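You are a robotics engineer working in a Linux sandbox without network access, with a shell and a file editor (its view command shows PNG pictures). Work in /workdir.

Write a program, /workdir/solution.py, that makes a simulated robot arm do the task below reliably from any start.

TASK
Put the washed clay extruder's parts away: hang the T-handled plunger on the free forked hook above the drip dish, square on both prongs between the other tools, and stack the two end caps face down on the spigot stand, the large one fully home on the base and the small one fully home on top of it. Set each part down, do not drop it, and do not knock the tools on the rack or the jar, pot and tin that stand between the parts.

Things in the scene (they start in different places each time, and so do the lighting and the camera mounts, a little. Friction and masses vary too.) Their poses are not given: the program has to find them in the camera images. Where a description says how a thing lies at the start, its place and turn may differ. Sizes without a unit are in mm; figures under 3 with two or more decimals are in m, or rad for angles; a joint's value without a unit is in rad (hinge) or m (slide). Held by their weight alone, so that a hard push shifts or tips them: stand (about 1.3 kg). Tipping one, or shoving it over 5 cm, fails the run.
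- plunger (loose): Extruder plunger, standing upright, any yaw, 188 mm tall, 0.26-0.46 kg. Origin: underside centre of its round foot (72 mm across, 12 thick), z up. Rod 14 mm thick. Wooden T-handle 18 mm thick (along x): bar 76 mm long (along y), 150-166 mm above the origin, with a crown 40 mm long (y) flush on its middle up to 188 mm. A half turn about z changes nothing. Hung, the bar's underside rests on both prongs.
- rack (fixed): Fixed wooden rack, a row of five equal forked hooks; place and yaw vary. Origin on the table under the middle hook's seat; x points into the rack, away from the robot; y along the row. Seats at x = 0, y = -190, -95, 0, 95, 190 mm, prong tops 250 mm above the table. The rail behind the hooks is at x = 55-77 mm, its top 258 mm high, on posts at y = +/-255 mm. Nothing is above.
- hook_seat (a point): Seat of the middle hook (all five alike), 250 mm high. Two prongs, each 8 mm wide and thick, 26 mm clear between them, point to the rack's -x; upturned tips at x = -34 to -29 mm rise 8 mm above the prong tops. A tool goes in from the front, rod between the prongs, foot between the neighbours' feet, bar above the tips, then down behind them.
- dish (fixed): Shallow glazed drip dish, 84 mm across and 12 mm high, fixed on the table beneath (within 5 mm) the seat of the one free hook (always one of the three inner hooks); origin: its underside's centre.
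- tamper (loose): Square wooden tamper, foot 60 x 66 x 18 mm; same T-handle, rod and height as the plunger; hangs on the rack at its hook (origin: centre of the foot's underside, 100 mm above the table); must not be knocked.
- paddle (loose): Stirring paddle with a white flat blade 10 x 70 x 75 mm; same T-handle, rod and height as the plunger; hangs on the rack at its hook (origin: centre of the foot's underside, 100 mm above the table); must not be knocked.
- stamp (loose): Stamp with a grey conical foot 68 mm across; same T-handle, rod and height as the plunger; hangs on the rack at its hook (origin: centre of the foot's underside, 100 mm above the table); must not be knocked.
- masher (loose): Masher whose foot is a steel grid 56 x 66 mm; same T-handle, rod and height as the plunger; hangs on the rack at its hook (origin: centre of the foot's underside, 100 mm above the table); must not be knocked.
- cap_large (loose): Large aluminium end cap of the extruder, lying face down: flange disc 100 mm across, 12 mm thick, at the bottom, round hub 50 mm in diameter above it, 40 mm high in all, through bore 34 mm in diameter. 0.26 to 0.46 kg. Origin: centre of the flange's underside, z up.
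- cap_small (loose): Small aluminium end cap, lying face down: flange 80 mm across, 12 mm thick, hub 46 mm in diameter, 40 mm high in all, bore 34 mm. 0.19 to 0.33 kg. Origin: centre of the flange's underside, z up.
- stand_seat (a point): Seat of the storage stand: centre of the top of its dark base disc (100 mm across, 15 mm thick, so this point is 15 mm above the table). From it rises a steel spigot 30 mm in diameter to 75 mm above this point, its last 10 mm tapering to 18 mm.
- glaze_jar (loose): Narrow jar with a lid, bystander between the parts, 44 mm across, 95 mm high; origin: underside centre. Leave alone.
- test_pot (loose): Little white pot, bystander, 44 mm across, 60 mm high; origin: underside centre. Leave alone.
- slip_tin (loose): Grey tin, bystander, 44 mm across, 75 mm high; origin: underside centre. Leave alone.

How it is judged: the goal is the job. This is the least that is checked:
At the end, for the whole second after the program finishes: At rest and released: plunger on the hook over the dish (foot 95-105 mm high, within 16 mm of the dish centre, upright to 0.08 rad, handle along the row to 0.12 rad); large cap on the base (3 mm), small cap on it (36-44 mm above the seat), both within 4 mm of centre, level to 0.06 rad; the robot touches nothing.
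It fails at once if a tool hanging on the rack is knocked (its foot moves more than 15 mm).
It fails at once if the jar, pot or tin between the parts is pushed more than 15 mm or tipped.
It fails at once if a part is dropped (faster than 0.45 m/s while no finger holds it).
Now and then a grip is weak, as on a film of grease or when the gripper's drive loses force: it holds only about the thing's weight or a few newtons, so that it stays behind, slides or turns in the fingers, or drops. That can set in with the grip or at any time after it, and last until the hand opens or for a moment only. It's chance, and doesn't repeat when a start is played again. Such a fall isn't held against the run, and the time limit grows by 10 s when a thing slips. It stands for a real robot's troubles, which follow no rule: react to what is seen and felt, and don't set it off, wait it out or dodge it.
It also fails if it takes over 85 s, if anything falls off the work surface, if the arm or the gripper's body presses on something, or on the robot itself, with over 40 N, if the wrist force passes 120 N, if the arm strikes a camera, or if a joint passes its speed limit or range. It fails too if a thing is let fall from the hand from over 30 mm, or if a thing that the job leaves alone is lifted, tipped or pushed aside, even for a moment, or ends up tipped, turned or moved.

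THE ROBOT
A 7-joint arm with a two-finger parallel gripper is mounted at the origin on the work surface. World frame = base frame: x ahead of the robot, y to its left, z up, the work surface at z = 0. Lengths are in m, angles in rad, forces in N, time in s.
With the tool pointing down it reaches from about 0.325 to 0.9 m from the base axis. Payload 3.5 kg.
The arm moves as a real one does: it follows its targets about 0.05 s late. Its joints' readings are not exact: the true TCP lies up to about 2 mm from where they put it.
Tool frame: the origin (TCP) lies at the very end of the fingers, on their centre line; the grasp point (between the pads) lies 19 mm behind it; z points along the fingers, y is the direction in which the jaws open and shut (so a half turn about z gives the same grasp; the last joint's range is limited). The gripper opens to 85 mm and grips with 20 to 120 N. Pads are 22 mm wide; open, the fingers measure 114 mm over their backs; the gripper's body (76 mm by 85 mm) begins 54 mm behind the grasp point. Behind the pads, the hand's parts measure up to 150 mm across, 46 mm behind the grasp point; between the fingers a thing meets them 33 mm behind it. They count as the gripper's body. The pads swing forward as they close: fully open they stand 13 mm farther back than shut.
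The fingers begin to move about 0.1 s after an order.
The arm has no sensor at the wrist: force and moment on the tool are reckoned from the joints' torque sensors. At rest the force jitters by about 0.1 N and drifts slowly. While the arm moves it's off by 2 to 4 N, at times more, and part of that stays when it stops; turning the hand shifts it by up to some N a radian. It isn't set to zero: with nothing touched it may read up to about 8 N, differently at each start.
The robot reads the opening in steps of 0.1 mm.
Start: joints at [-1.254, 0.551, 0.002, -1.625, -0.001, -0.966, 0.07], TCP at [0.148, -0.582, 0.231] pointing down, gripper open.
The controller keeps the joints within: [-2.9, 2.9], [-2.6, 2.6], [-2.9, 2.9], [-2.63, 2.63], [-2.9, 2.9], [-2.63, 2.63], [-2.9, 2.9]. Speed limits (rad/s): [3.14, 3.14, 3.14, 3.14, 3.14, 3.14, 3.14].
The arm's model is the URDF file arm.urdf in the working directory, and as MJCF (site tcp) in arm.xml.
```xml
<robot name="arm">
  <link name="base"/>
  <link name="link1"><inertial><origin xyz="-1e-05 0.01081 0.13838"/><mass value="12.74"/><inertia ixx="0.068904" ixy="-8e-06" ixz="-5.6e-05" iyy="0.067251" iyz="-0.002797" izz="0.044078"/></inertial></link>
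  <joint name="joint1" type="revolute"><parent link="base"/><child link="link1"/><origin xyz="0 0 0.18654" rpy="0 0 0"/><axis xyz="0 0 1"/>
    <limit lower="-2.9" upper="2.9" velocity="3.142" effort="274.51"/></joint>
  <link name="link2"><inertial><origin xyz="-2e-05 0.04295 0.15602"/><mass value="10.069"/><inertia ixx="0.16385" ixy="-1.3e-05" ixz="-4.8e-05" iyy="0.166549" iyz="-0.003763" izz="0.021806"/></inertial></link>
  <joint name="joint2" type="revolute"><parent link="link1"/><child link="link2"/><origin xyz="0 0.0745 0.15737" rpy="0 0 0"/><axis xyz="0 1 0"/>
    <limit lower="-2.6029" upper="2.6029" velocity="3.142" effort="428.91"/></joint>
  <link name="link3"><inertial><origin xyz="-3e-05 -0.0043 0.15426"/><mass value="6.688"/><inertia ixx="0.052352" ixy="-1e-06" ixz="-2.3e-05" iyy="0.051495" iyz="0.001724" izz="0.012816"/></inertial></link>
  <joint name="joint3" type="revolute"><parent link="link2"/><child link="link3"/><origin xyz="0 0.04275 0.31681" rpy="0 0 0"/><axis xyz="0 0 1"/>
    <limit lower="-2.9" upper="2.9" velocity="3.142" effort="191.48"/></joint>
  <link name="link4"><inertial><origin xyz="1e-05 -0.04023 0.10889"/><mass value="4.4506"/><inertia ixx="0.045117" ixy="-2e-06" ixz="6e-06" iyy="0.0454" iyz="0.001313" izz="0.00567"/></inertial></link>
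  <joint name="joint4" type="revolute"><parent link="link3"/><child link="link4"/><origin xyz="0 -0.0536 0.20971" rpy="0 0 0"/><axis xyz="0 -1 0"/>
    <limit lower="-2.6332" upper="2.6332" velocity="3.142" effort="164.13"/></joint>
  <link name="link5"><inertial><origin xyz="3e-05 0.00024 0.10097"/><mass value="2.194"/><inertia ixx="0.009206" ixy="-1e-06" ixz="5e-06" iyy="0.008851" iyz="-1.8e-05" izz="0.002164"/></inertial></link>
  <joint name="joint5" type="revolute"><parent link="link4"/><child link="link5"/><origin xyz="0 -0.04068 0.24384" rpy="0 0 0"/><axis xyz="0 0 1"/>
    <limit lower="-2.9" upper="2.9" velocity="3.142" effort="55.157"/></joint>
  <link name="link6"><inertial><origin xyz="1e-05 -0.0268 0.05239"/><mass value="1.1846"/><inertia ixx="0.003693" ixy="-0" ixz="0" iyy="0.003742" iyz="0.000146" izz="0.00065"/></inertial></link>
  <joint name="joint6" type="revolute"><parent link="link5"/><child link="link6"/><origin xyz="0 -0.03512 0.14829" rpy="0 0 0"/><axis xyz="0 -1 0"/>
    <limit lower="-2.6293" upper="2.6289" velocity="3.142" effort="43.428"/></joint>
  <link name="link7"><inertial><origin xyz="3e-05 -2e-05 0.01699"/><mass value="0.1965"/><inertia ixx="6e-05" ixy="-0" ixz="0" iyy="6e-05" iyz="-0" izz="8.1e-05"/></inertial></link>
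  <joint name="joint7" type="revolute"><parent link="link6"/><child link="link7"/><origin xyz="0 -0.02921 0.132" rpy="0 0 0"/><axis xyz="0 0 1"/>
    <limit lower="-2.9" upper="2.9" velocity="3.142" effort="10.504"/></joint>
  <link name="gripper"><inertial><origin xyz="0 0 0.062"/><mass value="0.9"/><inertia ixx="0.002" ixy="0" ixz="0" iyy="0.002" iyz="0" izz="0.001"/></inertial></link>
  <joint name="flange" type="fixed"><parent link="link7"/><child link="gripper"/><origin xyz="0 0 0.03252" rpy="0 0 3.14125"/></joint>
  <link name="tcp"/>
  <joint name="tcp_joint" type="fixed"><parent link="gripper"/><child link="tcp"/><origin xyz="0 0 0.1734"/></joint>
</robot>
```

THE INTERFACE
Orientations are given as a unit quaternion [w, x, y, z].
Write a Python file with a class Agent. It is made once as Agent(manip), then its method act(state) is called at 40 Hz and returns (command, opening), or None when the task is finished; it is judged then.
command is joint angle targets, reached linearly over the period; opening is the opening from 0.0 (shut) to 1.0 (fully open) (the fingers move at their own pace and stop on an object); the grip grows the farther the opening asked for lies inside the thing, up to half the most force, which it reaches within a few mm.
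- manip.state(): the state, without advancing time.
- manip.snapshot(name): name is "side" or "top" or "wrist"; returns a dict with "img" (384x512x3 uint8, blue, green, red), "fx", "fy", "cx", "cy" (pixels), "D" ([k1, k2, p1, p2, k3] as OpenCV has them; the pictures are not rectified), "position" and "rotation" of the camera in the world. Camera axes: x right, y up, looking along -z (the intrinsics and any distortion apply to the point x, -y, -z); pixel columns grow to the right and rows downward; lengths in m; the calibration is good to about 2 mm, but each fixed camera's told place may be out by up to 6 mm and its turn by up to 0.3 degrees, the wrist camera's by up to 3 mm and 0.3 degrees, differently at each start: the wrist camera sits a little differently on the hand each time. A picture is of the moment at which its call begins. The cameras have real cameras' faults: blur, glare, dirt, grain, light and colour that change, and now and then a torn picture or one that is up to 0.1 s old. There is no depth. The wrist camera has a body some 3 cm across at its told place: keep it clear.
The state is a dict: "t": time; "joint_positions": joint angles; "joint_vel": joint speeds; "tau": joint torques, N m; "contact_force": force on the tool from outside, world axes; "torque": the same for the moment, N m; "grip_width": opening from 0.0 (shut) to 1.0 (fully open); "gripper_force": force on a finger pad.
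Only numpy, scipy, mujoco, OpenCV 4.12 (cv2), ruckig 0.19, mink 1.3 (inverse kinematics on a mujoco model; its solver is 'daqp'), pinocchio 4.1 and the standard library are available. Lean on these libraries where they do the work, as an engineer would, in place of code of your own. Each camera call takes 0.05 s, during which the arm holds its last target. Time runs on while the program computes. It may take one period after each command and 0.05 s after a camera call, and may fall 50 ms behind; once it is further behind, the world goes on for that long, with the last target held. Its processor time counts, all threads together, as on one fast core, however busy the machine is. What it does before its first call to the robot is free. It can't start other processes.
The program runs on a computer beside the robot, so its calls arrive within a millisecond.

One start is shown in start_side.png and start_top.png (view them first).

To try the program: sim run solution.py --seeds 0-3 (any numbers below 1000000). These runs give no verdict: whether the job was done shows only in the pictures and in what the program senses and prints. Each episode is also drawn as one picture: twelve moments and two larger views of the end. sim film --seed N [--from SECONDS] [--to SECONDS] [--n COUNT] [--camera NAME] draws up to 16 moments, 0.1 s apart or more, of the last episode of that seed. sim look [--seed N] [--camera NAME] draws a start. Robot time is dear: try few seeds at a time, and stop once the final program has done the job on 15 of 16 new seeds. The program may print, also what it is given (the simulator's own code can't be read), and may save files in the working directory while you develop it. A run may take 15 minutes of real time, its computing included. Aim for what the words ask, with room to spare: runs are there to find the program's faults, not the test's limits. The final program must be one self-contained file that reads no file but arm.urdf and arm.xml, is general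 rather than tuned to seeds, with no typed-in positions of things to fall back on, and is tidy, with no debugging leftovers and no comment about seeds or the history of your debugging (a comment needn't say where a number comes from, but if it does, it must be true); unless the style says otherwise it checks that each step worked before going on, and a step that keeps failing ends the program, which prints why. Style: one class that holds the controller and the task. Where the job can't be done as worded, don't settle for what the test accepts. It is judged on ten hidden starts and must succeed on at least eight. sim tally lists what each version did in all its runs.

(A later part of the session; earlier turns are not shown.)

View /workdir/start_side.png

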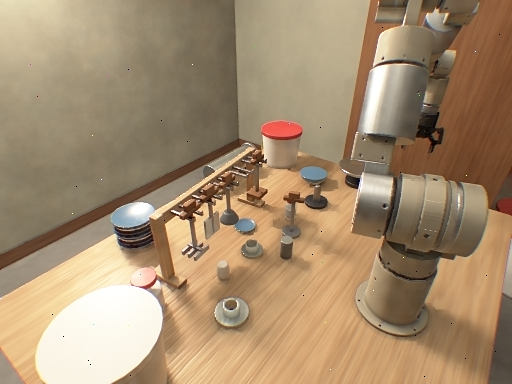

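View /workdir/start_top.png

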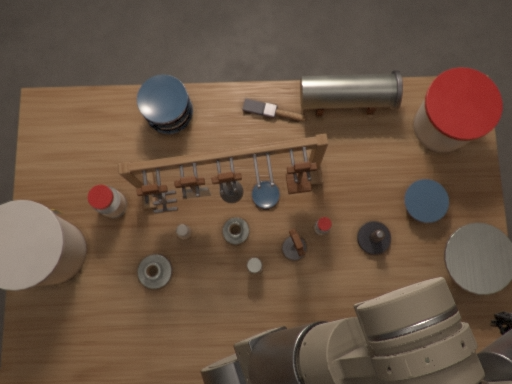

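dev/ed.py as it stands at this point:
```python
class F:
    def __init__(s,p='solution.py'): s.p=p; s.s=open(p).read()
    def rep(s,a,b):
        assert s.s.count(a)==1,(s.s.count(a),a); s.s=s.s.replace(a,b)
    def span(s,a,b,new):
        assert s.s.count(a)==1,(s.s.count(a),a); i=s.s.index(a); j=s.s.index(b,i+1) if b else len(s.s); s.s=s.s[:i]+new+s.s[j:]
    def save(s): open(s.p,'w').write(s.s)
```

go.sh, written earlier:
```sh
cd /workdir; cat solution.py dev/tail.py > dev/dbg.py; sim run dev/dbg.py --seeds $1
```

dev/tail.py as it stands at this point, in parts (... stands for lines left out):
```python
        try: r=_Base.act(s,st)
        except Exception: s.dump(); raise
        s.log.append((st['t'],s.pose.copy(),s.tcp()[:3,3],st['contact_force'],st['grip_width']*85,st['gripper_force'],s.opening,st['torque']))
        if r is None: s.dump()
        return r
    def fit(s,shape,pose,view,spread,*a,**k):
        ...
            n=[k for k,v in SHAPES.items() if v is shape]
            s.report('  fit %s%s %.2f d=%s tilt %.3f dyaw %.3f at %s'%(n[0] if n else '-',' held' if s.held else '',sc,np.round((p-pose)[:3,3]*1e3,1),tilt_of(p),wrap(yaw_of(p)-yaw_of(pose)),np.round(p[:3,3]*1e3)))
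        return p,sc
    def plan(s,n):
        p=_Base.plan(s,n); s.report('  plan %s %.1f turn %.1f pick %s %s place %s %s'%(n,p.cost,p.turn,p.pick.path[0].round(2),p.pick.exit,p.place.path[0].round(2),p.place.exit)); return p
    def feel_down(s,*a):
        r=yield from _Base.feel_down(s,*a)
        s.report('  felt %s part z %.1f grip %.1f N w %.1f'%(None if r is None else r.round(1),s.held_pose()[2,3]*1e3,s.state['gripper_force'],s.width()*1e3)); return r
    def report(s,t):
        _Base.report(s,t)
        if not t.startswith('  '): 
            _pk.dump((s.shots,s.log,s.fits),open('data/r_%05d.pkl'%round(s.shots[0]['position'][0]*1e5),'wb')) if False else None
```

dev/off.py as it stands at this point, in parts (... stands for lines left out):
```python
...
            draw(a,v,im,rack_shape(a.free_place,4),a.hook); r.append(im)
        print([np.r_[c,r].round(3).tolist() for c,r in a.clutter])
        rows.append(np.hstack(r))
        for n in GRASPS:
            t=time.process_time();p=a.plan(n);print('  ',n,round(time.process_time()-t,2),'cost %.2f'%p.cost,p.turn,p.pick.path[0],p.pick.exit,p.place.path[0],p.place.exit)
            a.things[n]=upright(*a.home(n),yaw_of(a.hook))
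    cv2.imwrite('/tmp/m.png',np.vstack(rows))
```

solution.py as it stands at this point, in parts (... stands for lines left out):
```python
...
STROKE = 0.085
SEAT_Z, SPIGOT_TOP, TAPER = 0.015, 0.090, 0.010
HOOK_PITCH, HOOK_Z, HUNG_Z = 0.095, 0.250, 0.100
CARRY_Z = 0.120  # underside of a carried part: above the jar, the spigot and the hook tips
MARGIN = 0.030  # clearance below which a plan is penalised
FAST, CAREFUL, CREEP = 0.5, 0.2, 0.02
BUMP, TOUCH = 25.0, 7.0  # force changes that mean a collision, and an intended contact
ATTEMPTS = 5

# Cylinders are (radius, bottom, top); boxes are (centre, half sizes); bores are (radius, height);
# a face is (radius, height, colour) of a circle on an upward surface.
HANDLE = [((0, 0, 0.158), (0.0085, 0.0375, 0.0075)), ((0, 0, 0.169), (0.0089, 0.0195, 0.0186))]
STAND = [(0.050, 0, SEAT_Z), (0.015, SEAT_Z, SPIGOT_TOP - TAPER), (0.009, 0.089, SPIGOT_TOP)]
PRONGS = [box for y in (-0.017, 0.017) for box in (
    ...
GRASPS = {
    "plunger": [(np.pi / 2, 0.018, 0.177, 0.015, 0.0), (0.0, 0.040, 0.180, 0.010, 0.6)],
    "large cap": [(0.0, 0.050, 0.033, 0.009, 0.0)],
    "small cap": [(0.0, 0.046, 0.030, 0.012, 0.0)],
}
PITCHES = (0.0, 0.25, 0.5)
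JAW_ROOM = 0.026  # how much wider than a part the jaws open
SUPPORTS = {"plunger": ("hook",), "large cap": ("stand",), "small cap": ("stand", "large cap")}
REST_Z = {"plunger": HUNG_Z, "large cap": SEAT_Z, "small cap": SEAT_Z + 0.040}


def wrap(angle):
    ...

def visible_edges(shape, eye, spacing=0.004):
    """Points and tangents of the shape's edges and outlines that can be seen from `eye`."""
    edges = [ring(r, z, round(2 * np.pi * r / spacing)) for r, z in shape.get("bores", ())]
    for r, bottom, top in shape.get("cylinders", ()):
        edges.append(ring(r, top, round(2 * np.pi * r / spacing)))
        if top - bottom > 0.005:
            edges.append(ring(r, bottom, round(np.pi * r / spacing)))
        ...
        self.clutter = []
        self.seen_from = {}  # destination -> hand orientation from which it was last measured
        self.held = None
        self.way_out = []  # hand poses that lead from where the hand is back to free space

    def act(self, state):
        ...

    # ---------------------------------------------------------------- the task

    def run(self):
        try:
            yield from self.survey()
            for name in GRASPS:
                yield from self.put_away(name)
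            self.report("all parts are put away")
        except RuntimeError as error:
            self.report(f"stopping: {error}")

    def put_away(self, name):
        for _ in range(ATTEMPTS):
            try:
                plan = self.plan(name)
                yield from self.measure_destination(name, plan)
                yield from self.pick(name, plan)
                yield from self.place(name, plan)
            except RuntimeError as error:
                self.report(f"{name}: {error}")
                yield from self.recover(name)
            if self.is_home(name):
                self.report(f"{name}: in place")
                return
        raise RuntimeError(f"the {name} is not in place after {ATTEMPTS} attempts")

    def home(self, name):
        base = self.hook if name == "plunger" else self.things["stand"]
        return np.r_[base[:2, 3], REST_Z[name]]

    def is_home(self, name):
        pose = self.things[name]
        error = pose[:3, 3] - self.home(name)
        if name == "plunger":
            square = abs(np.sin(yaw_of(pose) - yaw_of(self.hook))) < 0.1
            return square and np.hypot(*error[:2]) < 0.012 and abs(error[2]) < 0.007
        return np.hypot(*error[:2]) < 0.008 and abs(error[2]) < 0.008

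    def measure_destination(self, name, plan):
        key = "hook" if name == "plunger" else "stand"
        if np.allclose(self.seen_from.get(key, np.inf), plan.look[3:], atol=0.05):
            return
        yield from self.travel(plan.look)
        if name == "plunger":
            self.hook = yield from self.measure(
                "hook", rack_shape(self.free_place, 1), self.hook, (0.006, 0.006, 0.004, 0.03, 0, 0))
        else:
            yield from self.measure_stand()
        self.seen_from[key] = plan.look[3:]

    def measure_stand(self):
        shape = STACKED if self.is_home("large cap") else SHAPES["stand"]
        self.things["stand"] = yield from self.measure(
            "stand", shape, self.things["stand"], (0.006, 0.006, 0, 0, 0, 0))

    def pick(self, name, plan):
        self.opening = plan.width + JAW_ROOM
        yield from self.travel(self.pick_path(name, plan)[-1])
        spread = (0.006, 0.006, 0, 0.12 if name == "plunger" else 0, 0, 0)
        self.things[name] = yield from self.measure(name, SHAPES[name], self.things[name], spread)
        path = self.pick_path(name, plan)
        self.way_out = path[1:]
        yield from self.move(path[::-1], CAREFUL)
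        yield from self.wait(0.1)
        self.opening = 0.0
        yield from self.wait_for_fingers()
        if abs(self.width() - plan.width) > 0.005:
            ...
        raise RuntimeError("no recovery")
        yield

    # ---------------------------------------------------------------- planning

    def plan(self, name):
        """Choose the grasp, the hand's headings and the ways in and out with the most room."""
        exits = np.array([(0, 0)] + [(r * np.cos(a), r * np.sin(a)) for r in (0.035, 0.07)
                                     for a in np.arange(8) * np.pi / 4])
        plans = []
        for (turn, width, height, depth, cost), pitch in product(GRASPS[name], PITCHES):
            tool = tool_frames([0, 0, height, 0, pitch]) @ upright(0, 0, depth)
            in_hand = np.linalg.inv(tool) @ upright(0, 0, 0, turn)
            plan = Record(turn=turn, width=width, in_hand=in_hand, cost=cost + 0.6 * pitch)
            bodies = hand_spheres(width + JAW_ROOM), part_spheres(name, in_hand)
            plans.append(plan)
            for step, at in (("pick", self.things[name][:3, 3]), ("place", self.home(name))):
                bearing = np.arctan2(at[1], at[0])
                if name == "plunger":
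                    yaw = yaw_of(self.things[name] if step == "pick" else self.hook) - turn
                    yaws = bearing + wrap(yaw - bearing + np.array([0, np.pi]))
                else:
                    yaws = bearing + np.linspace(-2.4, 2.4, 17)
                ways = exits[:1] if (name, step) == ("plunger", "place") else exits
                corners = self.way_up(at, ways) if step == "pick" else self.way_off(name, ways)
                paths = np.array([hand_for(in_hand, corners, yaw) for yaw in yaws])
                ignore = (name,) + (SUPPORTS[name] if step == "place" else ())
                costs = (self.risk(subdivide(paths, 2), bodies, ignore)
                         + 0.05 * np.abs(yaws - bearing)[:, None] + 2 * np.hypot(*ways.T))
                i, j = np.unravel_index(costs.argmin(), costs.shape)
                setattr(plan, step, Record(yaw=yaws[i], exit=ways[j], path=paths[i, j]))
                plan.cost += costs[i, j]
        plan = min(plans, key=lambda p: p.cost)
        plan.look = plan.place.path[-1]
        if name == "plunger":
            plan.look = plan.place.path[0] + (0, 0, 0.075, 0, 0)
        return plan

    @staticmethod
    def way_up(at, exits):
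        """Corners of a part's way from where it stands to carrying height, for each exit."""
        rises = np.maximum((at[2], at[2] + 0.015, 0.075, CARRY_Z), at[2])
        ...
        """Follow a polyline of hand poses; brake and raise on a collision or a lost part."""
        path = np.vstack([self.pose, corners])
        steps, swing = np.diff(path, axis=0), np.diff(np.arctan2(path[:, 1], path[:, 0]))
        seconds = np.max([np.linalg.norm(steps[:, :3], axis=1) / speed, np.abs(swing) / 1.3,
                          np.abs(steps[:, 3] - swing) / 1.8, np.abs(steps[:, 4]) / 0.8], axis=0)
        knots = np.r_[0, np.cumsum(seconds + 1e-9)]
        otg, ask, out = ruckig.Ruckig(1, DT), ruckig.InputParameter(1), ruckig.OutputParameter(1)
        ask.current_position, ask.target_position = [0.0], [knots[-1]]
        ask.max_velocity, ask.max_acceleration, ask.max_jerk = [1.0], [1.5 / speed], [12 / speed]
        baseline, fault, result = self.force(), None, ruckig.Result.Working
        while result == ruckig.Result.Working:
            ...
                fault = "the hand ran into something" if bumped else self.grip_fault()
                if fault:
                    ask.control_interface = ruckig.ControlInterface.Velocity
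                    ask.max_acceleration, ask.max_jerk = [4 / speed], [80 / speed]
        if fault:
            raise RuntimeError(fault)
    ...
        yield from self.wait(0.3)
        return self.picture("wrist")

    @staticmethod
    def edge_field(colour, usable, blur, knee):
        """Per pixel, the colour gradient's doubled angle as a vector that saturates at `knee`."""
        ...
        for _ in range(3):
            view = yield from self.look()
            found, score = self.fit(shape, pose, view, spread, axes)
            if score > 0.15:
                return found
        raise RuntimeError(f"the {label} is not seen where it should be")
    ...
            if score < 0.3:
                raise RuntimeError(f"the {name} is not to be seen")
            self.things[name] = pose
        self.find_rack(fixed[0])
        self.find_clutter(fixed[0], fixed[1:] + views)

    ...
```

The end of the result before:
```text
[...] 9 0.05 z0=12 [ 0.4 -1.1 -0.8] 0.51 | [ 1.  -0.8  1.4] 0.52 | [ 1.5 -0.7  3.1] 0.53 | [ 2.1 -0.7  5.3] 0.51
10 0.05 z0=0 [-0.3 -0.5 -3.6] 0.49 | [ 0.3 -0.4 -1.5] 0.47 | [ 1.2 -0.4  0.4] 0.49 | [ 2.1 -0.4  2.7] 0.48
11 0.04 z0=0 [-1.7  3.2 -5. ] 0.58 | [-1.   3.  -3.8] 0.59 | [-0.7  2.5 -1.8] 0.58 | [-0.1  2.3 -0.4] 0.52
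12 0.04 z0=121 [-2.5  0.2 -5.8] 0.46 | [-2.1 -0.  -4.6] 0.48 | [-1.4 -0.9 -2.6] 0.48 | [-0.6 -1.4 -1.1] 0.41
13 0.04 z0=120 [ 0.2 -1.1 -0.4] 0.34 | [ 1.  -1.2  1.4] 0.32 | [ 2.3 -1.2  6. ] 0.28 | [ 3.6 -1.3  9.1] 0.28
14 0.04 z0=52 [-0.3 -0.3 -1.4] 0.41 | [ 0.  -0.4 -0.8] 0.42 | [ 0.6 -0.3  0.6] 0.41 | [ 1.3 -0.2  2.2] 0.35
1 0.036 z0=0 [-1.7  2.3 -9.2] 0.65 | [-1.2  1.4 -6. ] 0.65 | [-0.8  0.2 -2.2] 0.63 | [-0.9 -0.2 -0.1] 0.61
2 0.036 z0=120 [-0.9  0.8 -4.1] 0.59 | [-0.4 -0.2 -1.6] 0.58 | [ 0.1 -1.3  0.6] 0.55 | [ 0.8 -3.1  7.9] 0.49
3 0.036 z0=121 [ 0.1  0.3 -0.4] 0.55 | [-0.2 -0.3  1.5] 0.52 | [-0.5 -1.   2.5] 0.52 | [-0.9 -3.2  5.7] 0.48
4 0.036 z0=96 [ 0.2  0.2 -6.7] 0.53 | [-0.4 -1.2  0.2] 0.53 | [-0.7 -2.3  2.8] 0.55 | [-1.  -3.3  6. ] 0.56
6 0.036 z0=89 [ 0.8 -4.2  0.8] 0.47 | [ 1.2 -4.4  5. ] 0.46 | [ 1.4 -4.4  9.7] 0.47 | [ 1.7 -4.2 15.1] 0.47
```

```bash
cd /workdir; python3 - <<'E'
import sys; sys.path.insert(0,'dev')
from ed import F
f=F()
f.rep('''FAST, CAREFUL, CREEP = 0.5, 0.2, 0.02
''','''FAST, CAREFUL, FEEL, CREEP = 0.45, 0.16, 0.04, 0.012
''')
f.rep('''ATTEMPTS = 5
''','''SLIDE, TWIST = 0.007, 0.15  # a part that has moved this much in the fingers is gripped anew
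MAX_SHIFT = 0.040  # farthest the stand is moved when the caps would brush a hanging tool
SEEN = 0.25  # least edge score of a good fit
BEVEL = 0.0007  # how far inside its nominal size a rounded edge appears
ATTEMPTS = 6
''')
f.rep("CARRY_Z = 0.120","CARRY_Z = 0.124")
f.rep("HANDLE = [((0, 0, 0.158), (0.0085, 0.0375, 0.0075)), ((0, 0, 0.169), (0.0089, 0.0195, 0.0186))]",
"HANDLE = [((0, 0, 0.158), (0.0080, 0.0370, 0.0070)), ((0, 0, 0.169), (0.0084, 0.0190, 0.0181))]")
f.rep('''    edges = [ring(r, z, round(2 * np.pi * r / spacing)) for r, z in shape.get("bores", ())]
    for r, bottom, top in shape.get("cylinders", ()):
''','''    shape = dict(shape, cylinders=[(r - BEVEL, *span) for r, *span in shape.get("cylinders", ())])
    edges = [ring(r + BEVEL, z, round(2 * np.pi * r / spacing)) for r, z in shape.get("bores", ())]
    for r, bottom, top in shape["cylinders"]:
''')
f.rep('''    "small cap": [(0.0, 0.046, 0.030, 0.012, 0.0)],
}
PITCHES = (0.0, 0.25, 0.5)
''','''    "small cap": [(0.0, 0.046, 0.030, 0.012, 0.0)],
    "stand": [(0.0, 0.030, 0.065, 0.019, 0.0)],
}
PITCHES = (0.0, 0.25, 0.5, 0.7)
EXITS = np.array([(0, 0)] + [(r * np.cos(a), r * np.sin(a))
                             for r in (0.035, 0.07) for a in np.arange(8) * np.pi / 4])
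''')
f.span("    def run(self):","    def home(self",'''    def run(self):
        try:
            yield from self.survey()
            yield from self.persist("plunger", self.is_home, self.put_away)
            yield from self.persist("stand", self.has_room, self.shift_stand)
            yield from self.persist("large cap", self.is_home, self.put_away)
            yield from self.persist("small cap", self.is_home, self.put_away)
            self.report("all parts are put away")
        except RuntimeError as error:
            self.report(f"stopping: {error}")

    def persist(self, name, done, step):
        """Repeat a step on a thing until it is done, finding the thing again after each fault."""
        fault = None
        for _ in range(ATTEMPTS):
            try:
                if fault:
                    yield from self.recover(name)
                if not done(name):
                    yield from step(name)
                if done(name):
                    self.report(f"{name}: in place")
                    return
                fault = "it is not where it belongs"
            except RuntimeError as error:
                fault = str(error)
            self.report(f"{name}: {fault}")
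        raise RuntimeError(f"gave up on the {name} after {ATTEMPTS} attempts: {fault}")

    def put_away(self, name):
        plan = self.plan(name)
        yield from self.measure_destination(name, plan)
        yield from self.grasp(name, plan)
        yield from self.retreat()
        yield from self.check_held()
        yield from self.place(name, plan)

''')
f.span("    def is_home(","    def measure_destination",'''    def is_home(self, name):
        pose = self.things[name]
        error = pose[:3, 3] - self.home(name)
        square = name != "plunger" or abs(np.sin(yaw_of(pose) - yaw_of(self.hook))) < 0.1
        return square and np.hypot(*error[:2]) < 0.010 and abs(error[2]) < 0.007

    def rim_room(self, positions):
        """Room round the large cap's rim as it passes over a spigot at each of the positions."""
        rim = ring(0.050, SPIGOT_TOP + 0.018, 32)[:, :3]
        return self.room(apply(shifts(positions), rim), ("stand",)).min(-1)

    def has_room(self, name):
        return self.rim_room(self.things[name][None, :3, 3])[0] > (0.0 if self.stand_moved else 0.004)

    def shift_stand(self, name):
        """Draw the stand out from under the hanging tools, no farther than the caps need."""
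        x, y = np.mgrid[-MAX_SHIFT:MAX_SHIFT:17j, -MAX_SHIFT:MAX_SHIFT:17j].reshape(2, -1)
        spots = self.stand_start + np.c_[x, y, 0 * x][np.hypot(x, y) <= MAX_SHIFT]
        floor = self.room(apply(shifts(spots), ring(0.050, 0.010, 32)[:, :3]), (name,)).min(-1)
        room = np.minimum(self.rim_room(spots), floor - 0.004)
        best = np.argmax(np.minimum(room, 0.012) - 0.1 * np.linalg.norm(spots - self.stand_start, axis=1))
        if room[best] < 0:
            raise RuntimeError("no cap can pass between its spigot and the hanging tools")
        self.report("stand: too close to the hanging tools, drawing it out")
        yield from self.grasp(name, self.plan(name))
        offset = np.r_[spots[best, :2] - self.things[name][:2, 3], 0, 0, 0]
        down, up = self.pose, self.pose + (0, 0, 0.004, 0, 0)
        self.way_out, self.stand_moved = self.way_out + offset, True
        self.things[name] = upright(*spots[best])
        yield from self.move([up, up + offset], FEEL)
        yield from self.feel_down(down[2] - 0.002, CREEP)
        yield from self.release()
        yield from self.measure_stand()

''')
f.span("    def pick(self","    # ---------------------------------------------------------------- planning",'''    def grasp(self, name, plan):
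        self.opening = plan.width + JAW_ROOM
        yield from self.travel(self.pick_path(name, plan)[-1])
        spread = (0.006, 0.006, 0, 0.12 if name == "plunger" else 0, 0, 0)
        self.things[name] = yield from self.measure(name, SHAPES[name], self.things[name], spread)
        self.way_out = self.pick_path(name, plan)
        yield from self.move(self.way_out[::-1], CAREFUL)
        yield from self.wait(0.1)
        self.opening = 0.0
        yield from self.wait_for_fingers()
        if abs(self.width() - plan.width) > 0.005:
            raise RuntimeError(f"the fingers closed on {self.width() * 1000:.0f} mm")
        self.held = Record(name=name, width=self.width(), in_hand=plan.in_hand, planned=plan.in_hand)

    def check_held(self):
        yield from self.measure_held()
        now, planned = self.held.in_hand, self.held.planned
        grip = np.linalg.inv(planned) @ (0, 0, -0.01, 1)
        slide = np.linalg.norm((now - planned) @ grip)
        if slide > SLIDE or tilt_of(np.linalg.inv(planned) @ now) > TWIST:
            raise RuntimeError("it has slipped in the fingers")

    def place(self, name, plan):
        yield from self.travel(self.place_path(name, plan, self.held.in_hand)[-1])
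        yield from self.check_held()
        self.way_out = self.place_path(name, plan, self.held.in_hand)
        yield from self.move(self.way_out[:0:-1], CAREFUL)
        as_expected = yield from self.set_down(self.way_out[0, 2])
        if not as_expected:
            yield from self.measure_held()
        self.things[name] = self.held_pose()
        if not self.is_home(name):
            self.seen_from.clear()
            raise RuntimeError("it does not go home")
        yield from self.release()
        yield from self.measure_placed(name)

    def measure_placed(self, name):
        """Measure a part that is believed to be home, and the stand, which it may have nudged."""
        if name == "plunger":
            start = upright(*self.home(name), yaw_of(self.hook))
            spread = (0.006, 0.004, 0, 0.05, 0, 0)
        else:
            start, spread = upright(*self.home(name)), (0.004, 0.004, 0.004, 0, 0, 0)
        self.things[name] = yield from self.measure(name, SHAPES[name], start, spread)
        if name == "large cap":
            yield from self.measure_stand()

    def set_down(self, height):
        """Lower the held part until it rests, giving way where the spigot pushes it aside.
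        Returns whether it came to rest with the hand at `height`."""
        for _ in range(10):
            push = yield from self.feel_down(height + 0.006, FEEL)
            if push is None:
                push = yield from self.feel_down(height - 0.006, CREEP)
            if push is None:
                break
            sideways = np.hypot(*push[:2])
            on_taper = abs(self.held_pose()[2, 3] - (SPIGOT_TOP - TAPER / 2)) < TAPER
            if push[2] > sideways and not on_taper:
                return abs(self.pose[2] - height) < 0.005
            aside = 0.001 * push[:2] / max(sideways, 1.0)
            yield from self.move([self.pose + np.r_[aside, 0.002, 0, 0]], FEEL)
        return False

    def release(self):
        self.opening = min(self.held.width + JAW_ROOM, STROKE)
        self.held = None
        yield from self.wait_for_fingers()
        yield from self.retreat()

    def retreat(self):
        """Back out to free space; an empty hand over the hooks goes straight up."""
        if self.held is None and self.pose[2] > HOOK_Z:
            yield from self.move([np.r_[self.pose[:2], max(self.pose[2], LOOK_Z), self.pose[3:]]], CAREFUL)
        elif self.way_out is not None:
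            path = subdivide(self.way_out, 10)
            nearest = np.linalg.norm(path[:, :3] - self.pose[:3], axis=1).argmin()
            yield from self.move(path[min(nearest + 1, len(path) - 1):], CAREFUL)
        self.way_out = None

    def recover(self, name):
        """Get the hand empty and clear, and find the thing again."""
        if self.held and not self.grip_fault() and name != "stand":
            yield from self.park()
        where = self.held_pose() if self.held else self.things[name]
        self.held, self.opening = None, min(max(self.opening, self.width() + JAW_ROOM), STROKE)
        self.seen_from.clear()
        yield from self.wait_for_fingers()
        yield from self.retreat()
        self.things[name] = where
        yield from self.search(name)

    def park(self):
        """Set the held part down on the nearest bare patch of table."""
        name, in_hand = self.held.name, self.held.in_hand
        if self.way_out is not None:
            yield from self.retreat()
        x, y = np.mgrid[-0.2:0.2:21j, -0.2:0.2:21j].reshape(2, -1)
        paths = np.array([hand_for(in_hand, self.way_up(np.r_[at, 0], EXITS[:1])[0], self.pose[3])
                          for at in self.held_pose()[:2, 3] + np.c_[x, y]])
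        bodies = hand_spheres(STROKE), part_spheres(name, in_hand)
        path = paths[np.argmin(self.risk(paths, bodies, (name,)) + 10 * np.hypot(x, y))]
        yield from self.travel(path[-1])
        self.way_out = path
        yield from self.move([path[0] + (0, 0, 0.030, 0, 0)], CAREFUL)
        yield from self.feel_down(path[0, 2] - 0.004, FEEL * 0.75)

    def search(self, name):
        """Find a thing that was let go or lost: at its home if it was near there, else on the table."""
        x, y = self.things[name][:2, 3]
        self.opening = STROKE
        if name != "stand" and np.hypot(*((x, y) - self.home(name)[:2])) < 0.05:
            try:
                yield from self.measure_placed(name)
                if self.is_home(name):
                    return
            except RuntimeError:
                pass
        self.things[name] = upright(x, y)
        views, bearing = [], np.arctan2(y, x)
        for turn in (0.0, -0.4, 0.4):
            views += yield from self.scan([np.clip(bearing + turn, -0.9, 0.9)])
            pose, score = self.find(name, views)
            if score > 0.55:
                self.things[name] = pose
                return
        raise RuntimeError("it is not to be seen standing on the table")

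''')
f.span("    def plan(self, name):","    @staticmethod\n    def way_up",'''    def plan(self, name):
        """Choose the grasp, the hand's headings and the ways in and out with the most room."""
        best = None
        for (turn, width, height, depth, cost), pitch in product(GRASPS[name], PITCHES):
            if best and best.cost < cost + pitch:
                continue
            tool = tool_frames([0, 0, height, 0, pitch]) @ upright(0, 0, depth)
            plan = Record(turn=turn, width=width, in_hand=np.linalg.inv(tool) @ upright(0, 0, 0, turn))
            plan.pick = self.access(name, plan, self.things[name],
                                    self.way_up(self.things[name][:3, 3], EXITS), (name,))
            plan.cost = cost + pitch + plan.pick.cost
            if name != "stand":
                ways = self.way_off(name, EXITS)
                plan.place = self.access(name, plan, self.hook, ways, (name, *SUPPORTS[name]))
                plan.cost += plan.place.cost
            if best is None or plan.cost < best.cost:
                best = plan
        return best

    def access(self, name, plan, frame, ways, ignore):
        """The best of the part's ways, and the heading for it; `frame` fixes the plunger's yaw."""
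        bearing = np.arctan2(ways[0, 0, 1], ways[0, 0, 0])
        yaws = np.linspace(-2.4, 2.4, 17)
        if name == "plunger":
            yaws = wrap(yaw_of(frame) - plan.turn - bearing + np.array([0, np.pi]))
        bodies = [hand_spheres(plan.width + JAW_ROOM)]
        if name != "stand":
            bodies.append(part_spheres(name, plan.in_hand))
        paths = np.array([hand_for(plan.in_hand, ways, bearing + yaw) for yaw in yaws])
        costs = (self.risk(subdivide(paths, 2), bodies, ignore) + 0.05 * np.abs(yaws)[:, None]
                 + 2 * np.hypot(*EXITS[:len(ways)].T))
        i, j = np.unravel_index(costs.argmin(), costs.shape)
        return Record(yaw=bearing + yaws[i], exit=EXITS[j], path=paths[i, j], cost=costs[i, j])

''')
f.rep('''        if np.allclose(self.seen_from.get(key, np.inf), plan.look[3:], atol=0.05):
            return
        yield from self.travel(plan.look)
''','''        look = plan.place.path[-1]
        if name == "plunger":
            look = np.r_[plan.place.path[0, :2], LOOK_Z, look[3:]]
        if np.allclose(self.seen_from.get(key, np.inf), look[3:], atol=0.05):
            return
        yield from self.travel(look)
''')
f.rep("self.seen_from[key] = plan.look[3:]","self.seen_from[key] = look[3:]")
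f.rep("MARGIN = 0.030","LOOK_Z = 0.335  # height of the fingertips when looking down on the hooks\nMARGIN = 0.030")
f.rep("        self.way_out = []  #","        self.stand_start, self.stand_moved = None, False\n        self.way_out = None  #")
f.rep("        self.find_rack(fixed[0])","        self.stand_start = self.things[\"stand\"][:3, 3]\n        self.find_rack(fixed[0])")
f.rep("if score > 0.15:","if score > SEEN:")
f.rep("ask.max_velocity, ask.max_acceleration, ask.max_jerk = [1.0], [1.5 / speed], [12 / speed]","ask.max_velocity, ask.max_acceleration, ask.max_jerk = [1.0], [3.5], [20.0]")
f.rep("ask.max_acceleration, ask.max_jerk = [4 / speed], [80 / speed]","ask.max_acceleration, ask.max_jerk = [3 / speed], [60 / speed]")
f.rep("np.abs(swing) / 1.3","np.abs(swing) / 1.2")
f.rep("np.abs(steps[:, 3] - swing) / 1.8","np.abs(steps[:, 3] - swing) / 1.7")
f.save()
f=F('dev/tail.py')
f.span("    def plan(s,n):","    def feel_down",'''    def plan(s,n):
        p=_Base.plan(s,n); q=getattr(p,'place',p.pick); s.report('  plan %s %.1f turn %.1f pick %s %s place %s %s'%(n,p.cost,p.turn,p.pick.path[0].round(2),p.pick.exit.round(2),q.path[0].round(2),q.exit.round(2))); return p
    def confirm(s,n,sp,v):
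        r=_Base.confirm(s,n,sp,v)
        if s.hook is not None: s.report('  confirm %s %s %.2f'%(n,r[0][:2,3],r[1]))
        else: s.notes.append('%s %.2f'%(n,r[1]))
        return r
    def understand(s,a,b):
        _Base.understand(s,a,b); s.report('  '+', '.join(s.notes)+' rim %.3f'%s.rim_room(s.stand_start[None])[0])
''')
f.span("    def report(s,t):",None,"")
f.rep("        if r is None: s.dump()","        weak=bool(s.held) and st['gripper_force']<40\n        if weak!=getattr(s,'weak',False): s.report('  grip force %.1f w %.1f'%(st['gripper_force'],s.width()*1e3))\n        s.weak=weak\n        if r is None: s.dump()")
f.save()
f=F('dev/off.py')
f.span("        for n in GRASPS:","    cv2.imwrite",'''        for n in ('plunger','stand','large cap','small cap'):
            t=time.process_time();p=a.plan(n);q=getattr(p,'place',p.pick);print('  ',n,round(time.process_time()-t,2),'cost %.2f'%p.cost,p.turn,p.pick.path[0],p.pick.exit,q.path[0],q.exit,a.rim_room(a.stand_start[None]))
            if n!='stand': a.things[n]=upright(*a.home(n),yaw_of(a.hook))
''')
f.save()
E
python3 dev/off.py data/s*.pkl; bash dev/go.sh 3-6
```

```text
data/s0_0.2445.pkl 0.47 4.97 1 -0.169 {'dish': [1.11], 'stand': [1.12], 'large cap': [0.98], 'small cap': [0.99], 'plunger': [0.87], 'jar': [1.09], 'tin': [1.09], 'pot': [0.69]}
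[[0.79, -0.581, 0.175, 0.112], [0.855, 0.273, 0.115, 0.084], [0.651, 0.44, 0.13, 0.045], [0.537, -0.485, 0.045, 0.074], [0.365, -0.622, 0.08, 0.113], [0.426, 0.608, 0.215, 0.125]]
   plunger 0.02 cost 0.13 1.5707963267948966 [0.577 0.258 0.162 0.23  0.   ] [0. 0.] [0.658 0.066 0.262 1.402 0.   ] [0. 0.] [0.049]
   stand 0.07 cost 0.00 0.0 [0.44  0.072 0.046 0.162 0.   ] [0. 0.] [0.44  0.072 0.046 0.162 0.   ] [0. 0.] [0.049]
   large cap 0.17 cost 0.13 0.0 [ 0.452 -0.366  0.024 -0.382  0.   ] [0. 0.] [0.44  0.072 0.039 0.162 0.   ] [0. 0.] [0.049]
   small cap 0.13 cost 0.00 0.0 [ 0.446 -0.208  0.018 -0.436  0.   ] [0. 0.] [0.44  0.072 0.073 0.162 0.   ] [0. 0.] [0.049]
data/s1_0.2575.pkl 1.65 3.37 1 0.044 {'dish': [1.25], 'stand': [1.17], 'large cap': [0.97], 'small cap': [1.01], 'plunger': [0.77], 'jar': [1.12], 'tin': [1.0], 'pot': [0.75]}
[[0.846, 0.268, 0.12, 0.084], [0.776, -0.572, 0.2, 0.109], [0.605, 0.39, 0.215, 0.043], [0.596, -0.463, 0.05, 0.074], [0.422, 0.605, 0.21, 0.123], [0.365, -0.633, 0.08, 0.112]]
   plunger 0.03 cost 0.20 1.5707963267948966 [ 0.385  0.207  0.162 -0.931  0.   ] [0. 0.] [ 0.639 -0.009  0.262 -1.527  0.   ] [0. 0.] [0.033]
   stand 0.07 cost 0.05 0.0 [ 0.513 -0.152  0.046 -1.189  0.   ] [0. 0.] [ 0.513 -0.152  0.046 -1.189  0.   ] [0. 0.] [0.033]
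   large cap 0.17 cost 0.05 0.0 [0.346 0.331 0.024 0.763 0.   ] [0. 0.] [ 0.513 -0.152  0.039 -1.189  0.   ] [0. 0.] [0.033]
   small cap 0.18 cost 0.05 0.0 [ 0.421 -0.344  0.018 -0.685  0.   ] [0. 0.] [ 0.513 -0.152  0.073 -0.889  0.   ] [0. 0.] [0.033]
data/s2_0.2330.pkl 0.34 4.93 0 -0.009 {'dish': [1.07], 'stand': [1.1], 'large cap': [0.91], 'small cap': [1.07], 'plunger': [0.79, 0.54], 'jar': [1.13], 'tin': [1.03], 'pot': [0.86]}
[[0.841, 0.276, 0.115, 0.079], [0.77, -0.562, 0.195, 0.115], [0.576, 0.442, 0.13, 0.045], [0.53, -0.488, 0.055, 0.073], [0.417, 0.608, 0.22, 0.121], [0.361, -0.602, 0.09, 0.106]]
   plunger 0.04 cost 0.45 1.5707963267948966 [0.481 0.404 0.162 1.964 0.   ] [-0.035  0.   ] [0.593 0.031 0.262 1.562 0.   ] [0. 0.] [0.001]
   stand 0.18 cost 0.58 0.0 [ 0.52  -0.096  0.048 -0.182  0.5  ] [0. 0.] [ 0.52  -0.096  0.048 -0.182  0.5  ] [0. 0.] [0.001]
   large cap 0.59 cost 14.02 0.0 [ 0.54  -0.373  0.025 -1.2    0.5  ] [-0.049  0.049] [ 0.515 -0.095  0.04  -0.182  0.5  ] [-0.035  0.   ] [0.001]
   small cap 0.7 cost 2.34 0.0 [0.47  0.16  0.019 1.218 0.5  ] [0. 0.] [ 0.516 -0.095  0.074 -0.182  0.5  ] [-0.035  0.   ] [0.001]
data/s3_0.2526.pkl 0.6 5.7 1 -0.134 {'dish': [1.08], 'stand': [0.86], 'large cap': [1.0], 'small cap': [1.04], 'plunger': [0.74], 'jar': [1.11], 'tin': [1.15], 'pot': [0.83]}
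[[0.849, 0.269, 0.11, 0.084], [0.584, -0.426, 0.055, 0.073], [0.621, 0.505, 0.135, 0.045], [0.36, -0.603, 0.105, 0.104], [0.426, 0.613, 0.21, 0.125]]
   plunger 0.03 cost 0.18 1.5707963267948966 [ 0.326 -0.395  0.162  0.209  0.   ] [0. 0.] [0.578 0.038 0.262 1.437 0.   ] [0. 0.] [-0.008]
   stand 0.22 cost 13.41 0.0 [ 0.535 -0.205  0.05  -0.072  0.7  ] [-0.07  0.  ] [ 0.535 -0.205  0.05  -0.072  0.7  ] [-0.07  0.  ] [-0.008]
   large cap 0.54 cost 37.46 0.0 [0.335 0.39  0.026 0.565 0.7  ] [0. 0.] [ 0.529 -0.204  0.041 -0.072  0.7  ] [-0.07  0.  ] [-0.008]
   small cap 0.65 cost 44.57 0.0 [ 0.47   0.017  0.021 -1.148  0.7  ] [0. 0.] [ 0.53  -0.204  0.076 -0.072  0.7  ] [-0.07  0.  ] [-0.008]
seed 3: ran (46.94 s, 0.74 s of it while the program computed)
  peaks (forces smoothed over 0.04 s; joint_speed as a share of its limit): {'wrist_N': 13.66, 'joint_speed': 0.82}
  printed:
      5.5 s    dish 1.25, stand 1.17, large cap 0.97, small cap 1.01, plunger 0.77, jar 1.12, tin 1.00, pot 0.76 rim 0.033
      5.5 s    plan plunger 0.2 turn 1.6 pick [ 0.38  0.21  0.16 -0.95  0.  ] [0. 0.] place [ 0.64 -0.01  0.26 -1.53  0.  ] [0. 0.]
      7.9 s    fit - 0.61 d=[ 0.7 -0.2  2.2] tilt 0.000 dyaw -0.014 at [639.  -9.   2.]
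      9.5 s    fit plunger 0.66 d=[-0.7 -0.4  0. ] tilt 0.000 dyaw 0.035 at [384. 207.   0.]
     13.0 s    fit plunger held 0.52 d=[ 0.  -0.8  2.2] tilt 0.011 dyaw 0.000 at [383. 205. 126.]
     14.8 s    fit plunger held 0.53 d=[-0.1  1.3 -2.9] tilt 0.007 dyaw 0.000 at [539. -11. 123.]
     16.5 s    felt None part z 109.9 grip 59.5 N w 16.9
     17.5 s    felt [0.2 1.1 7.2] part z 99.3 grip 60.3 N w 16.9
     19.2 s    fit plunger 0.55 d=[ 0.6 -1.   0. ] tilt 0.000 dyaw 0.001 at [640. -10. 100.]
     19.2 s  plunger: in place
     19.2 s  stand: in place
     19.2 s    plan large cap 0.1 turn 0.0 pick [0.35 0.33 0.02 0.76 0.  ] [0. 0.] place [ 0.51 -0.15  0.04 -1.19  0.  ] [0. 0.]
     20.7 s    fit stand 0.66 d=[-0.5  0.5  0. ] tilt 0.000 dyaw 0.000 at [ 512. -152.    0.]
     22.6 s    fit large cap 0.67 d=[-0.3 -0.2  0. ] tilt 0.000 dyaw 0.000 at [346. 331.   0.]
     26.1 s    fit large cap held 0.56 d=[ 0.9 -0.3  0.7] tilt 0.003 dyaw -0.000 at [346. 330. 124.]
     28.4 s    fit large cap held 0.55 d=[0.9 1.1 0.3] tilt 0.002 dyaw 0.000 at [ 512. -152.  124.]
     31.1 s    felt None part z 22.7 grip 62.1 N w 47.4
     31.7 s    felt [-1.   0.7 11.2] part z 16.7 grip 63.1 N w 47.4
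     33.6 s    fit large cap 0.61 d=[-0.  -0.2  2. ] tilt 0.000 dyaw 0.000 at [ 512. -152.   17.]
     33.9 s    fit - 0.57 d=[-0.   0.3  0. ] tilt 0.000 dyaw 0.000 at [ 512. -152.    0.]
     33.9 s  large cap: in place
     33.9 s    plan small cap 0.0 turn 0.0 pick [ 0.42 -0.34  0.02 -0.98  0.  ] [0. 0.] place [ 0.51 -0.15  0.07 -0.89  0.  ] [0. 0.]
     34.9 s    fit - 0.57 d=[ 0.2 -0.3  0. ] tilt 0.000 dyaw 0.000 at [ 512. -152.    0.]
     36.2 s    fit small cap 0.62 d=[0.7 0.5 0. ] tilt 0.000 dyaw 0.000 at [ 422. -343.    0.]
     39.7 s    fit small cap held 0.54 d=[-0.4 -0.7 -0.3] tilt 0.010 dyaw 0.000 at [ 421. -344.  124.]
     41.6 s    fit small cap held 0.56 d=[ 0.6 -0.1  0.7] tilt 0.002 dyaw 0.000 at [ 512. -152.  125.]
     43.4 s    felt None part z 62.6 grip 61.5 N w 44.0
     43.9 s    felt [-0.4  2.3  8.3] part z 56.0 grip 62.2 N w 44.0
     45.6 s    fit small cap 0.51 d=[-0.   0.1  1. ] tilt 0.000 dyaw 0.000 at [ 512. -152.   56.]
     45.6 s  small cap: in place
     45.6 s  all parts are put away
    file r_25749
seed 4: ran (48.23 s, 0.97 s of it while the program computed)
  peaks (forces smoothed over 0.04 s; joint_speed as a share of its limit): {'wrist_N': 12.93, 'joint_speed': 0.78}
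  printed:
      5.8 s    dish 1.16, stand 1.07, large cap 1.06, small cap 0.99, plunger 0.80, jar 1.12, tin 1.08, pot 0.85 rim 0.114
      5.8 s    plan plunger 0.2 turn 1.6 pick [ 0.51 -0.1   0.16  0.89  0.  ] [0. 0.] place [0.7  0.1  0.26 1.41 0.  ] [0. 0.]
      8.1 s    fit - 0.54 d=[-3.5  1.  -0.7] tilt 0.000 dyaw -0.001 at [694.  96.  -1.]
      9.6 s    fit plunger 0.62 d=[ 0.6 -0.6  0. ] tilt 0.000 dyaw -0.030 at [506. -98.   0.]
     13.1 s    fit plunger held 0.56 d=[ 0.2 -1.6 -3.5] tilt 0.002 dyaw 0.000 at [506. -99. 120.]
     14.8 s    fit plunger held 0.56 d=[0.3 0.1 0.9] tilt 0.000 dyaw -0.000 at [595. 113. 125.]
     16.5 s    felt None part z 107.1 grip 58.9 N w 16.9
     17.3 s    felt [-2.2 -0.3  8.8] part z 97.5 grip 60.0 N w 16.9
     19.0 s    fit plunger 0.57 d=[0.4 0.9 0. ] tilt 0.000 dyaw -0.023 at [694.  97. 100.]
     19.0 s  plunger: in place
     19.0 s  stand: in place
     19.0 s    plan large cap 0.2 turn 0.0 pick [ 0.47  0.16  0.02 -0.58  0.  ] [0. 0.] place [ 0.36 -0.31  0.04 -0.71  0.  ] [0. 0.]
     21.1 s    fit stand 0.71 d=[-1.4 -1.2  0. ] tilt 0.000 dyaw 0.000 at [ 355. -308.    0.]
     23.0 s    fit large cap 0.59 d=[-0.7 -0.6  0. ] tilt 0.000 dyaw 0.000 at [472. 155.   0.]
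     26.5 s    fit large cap held 0.47 d=[-0.9  0.1 -3.6] tilt 0.004 dyaw -0.000 at [471. 155. 120.]
     28.6 s    fit large cap held 0.58 d=[1.  0.3 0.6] tilt 0.003 dyaw 0.000 at [ 355. -308.  125.]
     31.4 s    felt None part z 22.6 grip 62.3 N w 47.0
     32.2 s    felt [-0.4  0.5 16.5] part z 12.9 grip 64.0 N w 47.0
     34.1 s    fit large cap 0.60 d=[-0.4 -0.  -2.5] tilt 0.000 dyaw 0.000 at [ 355. -308.   12.]
     34.5 s    fit - 0.56 d=[ 0.1 -0.4  0. ] tilt 0.000 dyaw 0.000 at [ 355. -309.    0.]
     34.5 s  large cap: in place
     34.5 s    plan small cap 0.0 turn 0.0 pick [0.44 0.31 0.02 0.61 0.  ] [0. 0.] place [ 0.36 -0.31  0.07 -0.72  0.  ] [0. 0.]
     36.6 s    fit small cap 0.56 d=[-0.1  0.5  0. ] tilt 0.000 dyaw 0.000 at [441. 308.   0.]
     40.1 s    fit small cap held 0.47 d=[-0.2 -1.3 -3.1] tilt 0.013 dyaw -0.000 at [440. 306. 121.]
     42.5 s    fit small cap held 0.54 d=[1.  0.5 0.2] tilt 0.022 dyaw 0.000 at [ 355. -308.  124.]
     44.4 s    felt None part z 62.7 grip 61.4 N w 43.9
     45.2 s    felt [-2.6  1.4 12.5] part z 52.8 grip 62.5 N w 43.9
     46.9 s    fit small cap 0.49 d=[-0.3  0.6 -3.7] tilt 0.000 dyaw 0.000 at [ 355. -308.   51.]
     46.9 s  small cap: in place
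     46.9 s  all parts are put away
    file r_23408
seed 5: ran (50.11 s, 0.58 s of it while the program computed)
  peaks (forces smoothed over 0.04 s; joint_speed as a share of its limit): {'wrist_N': 15.61, 'joint_speed': 0.89}
  printed:
      5.6 s    dish 1.07, stand 0.98, large cap 1.08, small cap 0.99, plunger 0.89, jar 1.11, tin 1.08, pot 0.89 rim 0.051
      5.6 s    plan plunger 0.7 turn 1.6 pick [0.5  0.15 0.16 0.32 0.5 ] [-0.04  0.  ] place [ 0.54 -0.08  0.26 -1.69  0.5 ] [0. 0.]
      7.8 s    fit - 0.58 d=[-1.  -1.8  0.6] tilt 0.000 dyaw 0.024 at [540. -79.   1.]
      9.6 s    fit plunger 0.58 d=[1.5 1.9 0. ] tilt 0.000 dyaw 0.005 at [492. 153.   0.]
     13.3 s    fit plunger held 0.38 d=[-0.2 -1.9  1.8] tilt 0.003 dyaw 0.000 at [455. 151. 125.]
     15.3 s    fit plunger held 0.42 d=[ 0.8  9.2 -0.4] tilt 0.045 dyaw -0.000 at [442. -59. 123.]
     17.0 s    felt None part z 108.5 grip 61.2 N w 16.9
     17.6 s    felt [-0.7  3.2  7.8] part z 102.5 grip 62.5 N w 16.9
     19.3 s    fit plunger 0.54 d=[ 0.1 -2.3  0. ] tilt 0.000 dyaw -0.011 at [541. -81. 100.]
     19.3 s  plunger: in place
     19.3 s  stand: in place
     19.3 s    plan large cap 0.1 turn 0.0 pick [ 0.42 -0.14  0.02 -0.93  0.  ] [0. 0.] place [0.56 0.38 0.04 0.59 0.  ] [0. 0.]
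     21.4 s    fit stand 0.67 d=[-0.5  2.1  0. ] tilt 0.000 dyaw 0.000 at [556. 377.   0.]
     23.6 s    fit large cap 0.61 d=[-2.6 -1.3  0. ] tilt 0.000 dyaw 0.000 at [ 417. -146.    0.]
     27.1 s    fit large cap held 0.51 d=[-1.2 -0.5 -2.4] tilt 0.002 dyaw 0.000 at [ 415. -147.  121.]
     29.5 s    fit large cap held 0.57 d=[1.6 0.  2.8] tilt 0.012 dyaw -0.000 at [555. 378. 125.]
     32.3 s    felt None part z 22.6 grip 62.2 N w 47.2
     33.0 s    felt [-1.7  1.7 11.1] part z 15.0 grip 63.2 N w 47.2
     34.9 s    fit large cap 0.57 d=[ 0.4  0.1 -1.1] tilt 0.000 dyaw 0.000 at [556. 377.  14.]
     35.3 s    fit - 0.57 d=[0.9 0.  0. ] tilt 0.000 dyaw 0.000 at [556. 377.   0.]
     35.3 s  large cap: in place
     35.3 s    plan small cap 0.0 turn 0.0 pick [ 0.55 -0.4   0.02 -0.63  0.  ] [0. 0.] place [0.56 0.38 0.07 0.6  0.  ] [0. 0.]
     38.1 s    fit small cap 0.60 d=[-0.1 -0.3  0. ] tilt 0.000 dyaw 0.000 at [ 550. -400.    0.]
     41.6 s    fit small cap held 0.48 d=[-1.3 -0.8 -2.4] tilt 0.033 dyaw -0.000 at [ 548. -401.  121.]
     44.6 s    fit small cap held 0.53 d=[-0.2  0.1  0.6] tilt 0.007 dyaw -0.000 at [556. 377. 125.]
     46.3 s    felt None part z 62.7 grip 64.4 N w 43.3
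     47.1 s    felt [-2.3 -0.3  8.9] part z 53.8 grip 65.0 N w 43.3
     48.8 s    fit small cap 0.47 d=[-0.1 -0.5 -2. ] tilt 0.000 dyaw 0.000 at [556. 377.  53.]
     48.8 s  small cap: in place
     48.8 s  all parts are put away
    file r_24298
seed 6: ran (48.53 s, 0.7 s of it while the program computed)
  peaks (forces smoothed over 0.04 s; joint_speed as a share of its limit): {'wrist_N': 13.86, 'joint_speed': 0.8}
  printed:
      5.6 s    dish 1.22, stand 0.95, large cap 1.01, small cap 0.96, plunger 0.82, jar 1.05, tin 0.88, pot 0.76 rim 0.031
      5.6 s    plan plunger 0.2 turn 1.6 pick [0.43 0.34 0.16 1.34 0.  ] [0. 0.] place [0.66 0.07 0.26 1.54 0.  ] [0. 0.]
      8.0 s    fit - 0.50 d=[4.9 3.  3.3] tilt 0.000 dyaw -0.020 at [661.  77.   3.]
      9.6 s    fit plunger 0.50 d=[ 1.4 -0.7  0. ] tilt 0.000 dyaw -0.105 at [429. 337.   0.]
     13.1 s    fit plunger held 0.42 d=[ 1.9 -0.   2.7] tilt 0.001 dyaw 0.000 at [430. 337. 127.]
     14.9 s    fit plunger held 0.47 d=[-0.6  0.3 -1.1] tilt 0.000 dyaw 0.000 at [562.  82. 126.]
     16.6 s    felt None part z 110.9 grip 60.8 N w 16.9
     17.5 s    felt [-2.1  2.5  7.7] part z 101.5 grip 61.7 N w 16.9
     19.1 s    fit plunger 0.47 d=[ 0.3 -0.1  0. ] tilt 0.000 dyaw -0.004 at [662.  76. 100.]
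     19.1 s  plunger: in place
     19.1 s  stand: in place
     19.1 s    plan large cap 0.1 turn 0.0 pick [ 0.38 -0.28  0.02 -1.24  0.  ] [0. 0.] place [ 0.54 -0.    0.04  2.4   0.  ] [0. 0.]
     20.8 s    fit stand 0.53 d=[1.9 1.9 0. ] tilt 0.000 dyaw 0.000 at [542.   2.   0.]
     23.6 s    fit large cap 0.57 d=[-0.2  1.3  0. ] tilt 0.000 dyaw 0.000 at [ 376. -282.    0.]
     27.1 s    fit large cap held 0.47 d=[-1.2 -1.3  1.5] tilt 0.001 dyaw 0.000 at [ 374. -283.  125.]
     30.0 s    fit large cap held 0.49 d=[-0.3 -0.3  1.2] tilt 0.002 dyaw -0.000 at [541.   1. 124.]
     32.8 s    felt None part z 22.7 grip 62.3 N w 47.7
     33.2 s    felt [-2.3  0.9 10.5] part z 18.3 grip 63.5 N w 47.7
     35.1 s    fit large cap 0.51 d=[ 0.7 -0.1  3.1] tilt 0.000 dyaw 0.000 at [543.   2.  18.]
     35.4 s    fit - 0.48 d=[ 1.2 -0.8  0. ] tilt 0.000 dyaw 0.000 at [543.   1.   0.]
     35.4 s  large cap: in place
     35.4 s    plan small cap 0.1 turn 0.0 pick [0.45 0.08 0.02 0.48 0.  ] [0. 0.] place [0.54 0.   0.07 2.4  0.  ] [0. 0.]
     37.5 s    fit small cap 0.45 d=[ 0.7 -0.8  0. ] tilt 0.000 dyaw 0.000 at [446.  78.   0.]
     41.0 s    fit small cap held 0.35 d=[ 1.5 -1.2  1.6] tilt 0.004 dyaw -0.000 at [447.  77. 125.]
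     43.3 s    fit small cap held 0.48 d=[0.  0.1 0.1] tilt 0.006 dyaw -0.000 at [543.   1. 123.]
     45.0 s    felt None part z 62.6 grip 61.4 N w 44.0
     45.5 s    felt [-3.8  0.8 14.1] part z 57.2 grip 62.7 N w 44.0
     47.2 s    fit small cap 0.41 d=[-0.1  0.2  2.6] tilt 0.000 dyaw 0.000 at [543.   1.  58.]
     47.2 s  small cap: in place
     47.2 s  all parts are put away
    file r_27015
seed 3 drawn, picture: /workdir/pics/film_11_3.png
seed 4 drawn, picture: /workdir/pics/film_11_4.png
seed 5 drawn, picture: /workdir/pics/film_11_5.png
seed 6 drawn, picture: /workdir/pics/film_11_6.png
4 run
```

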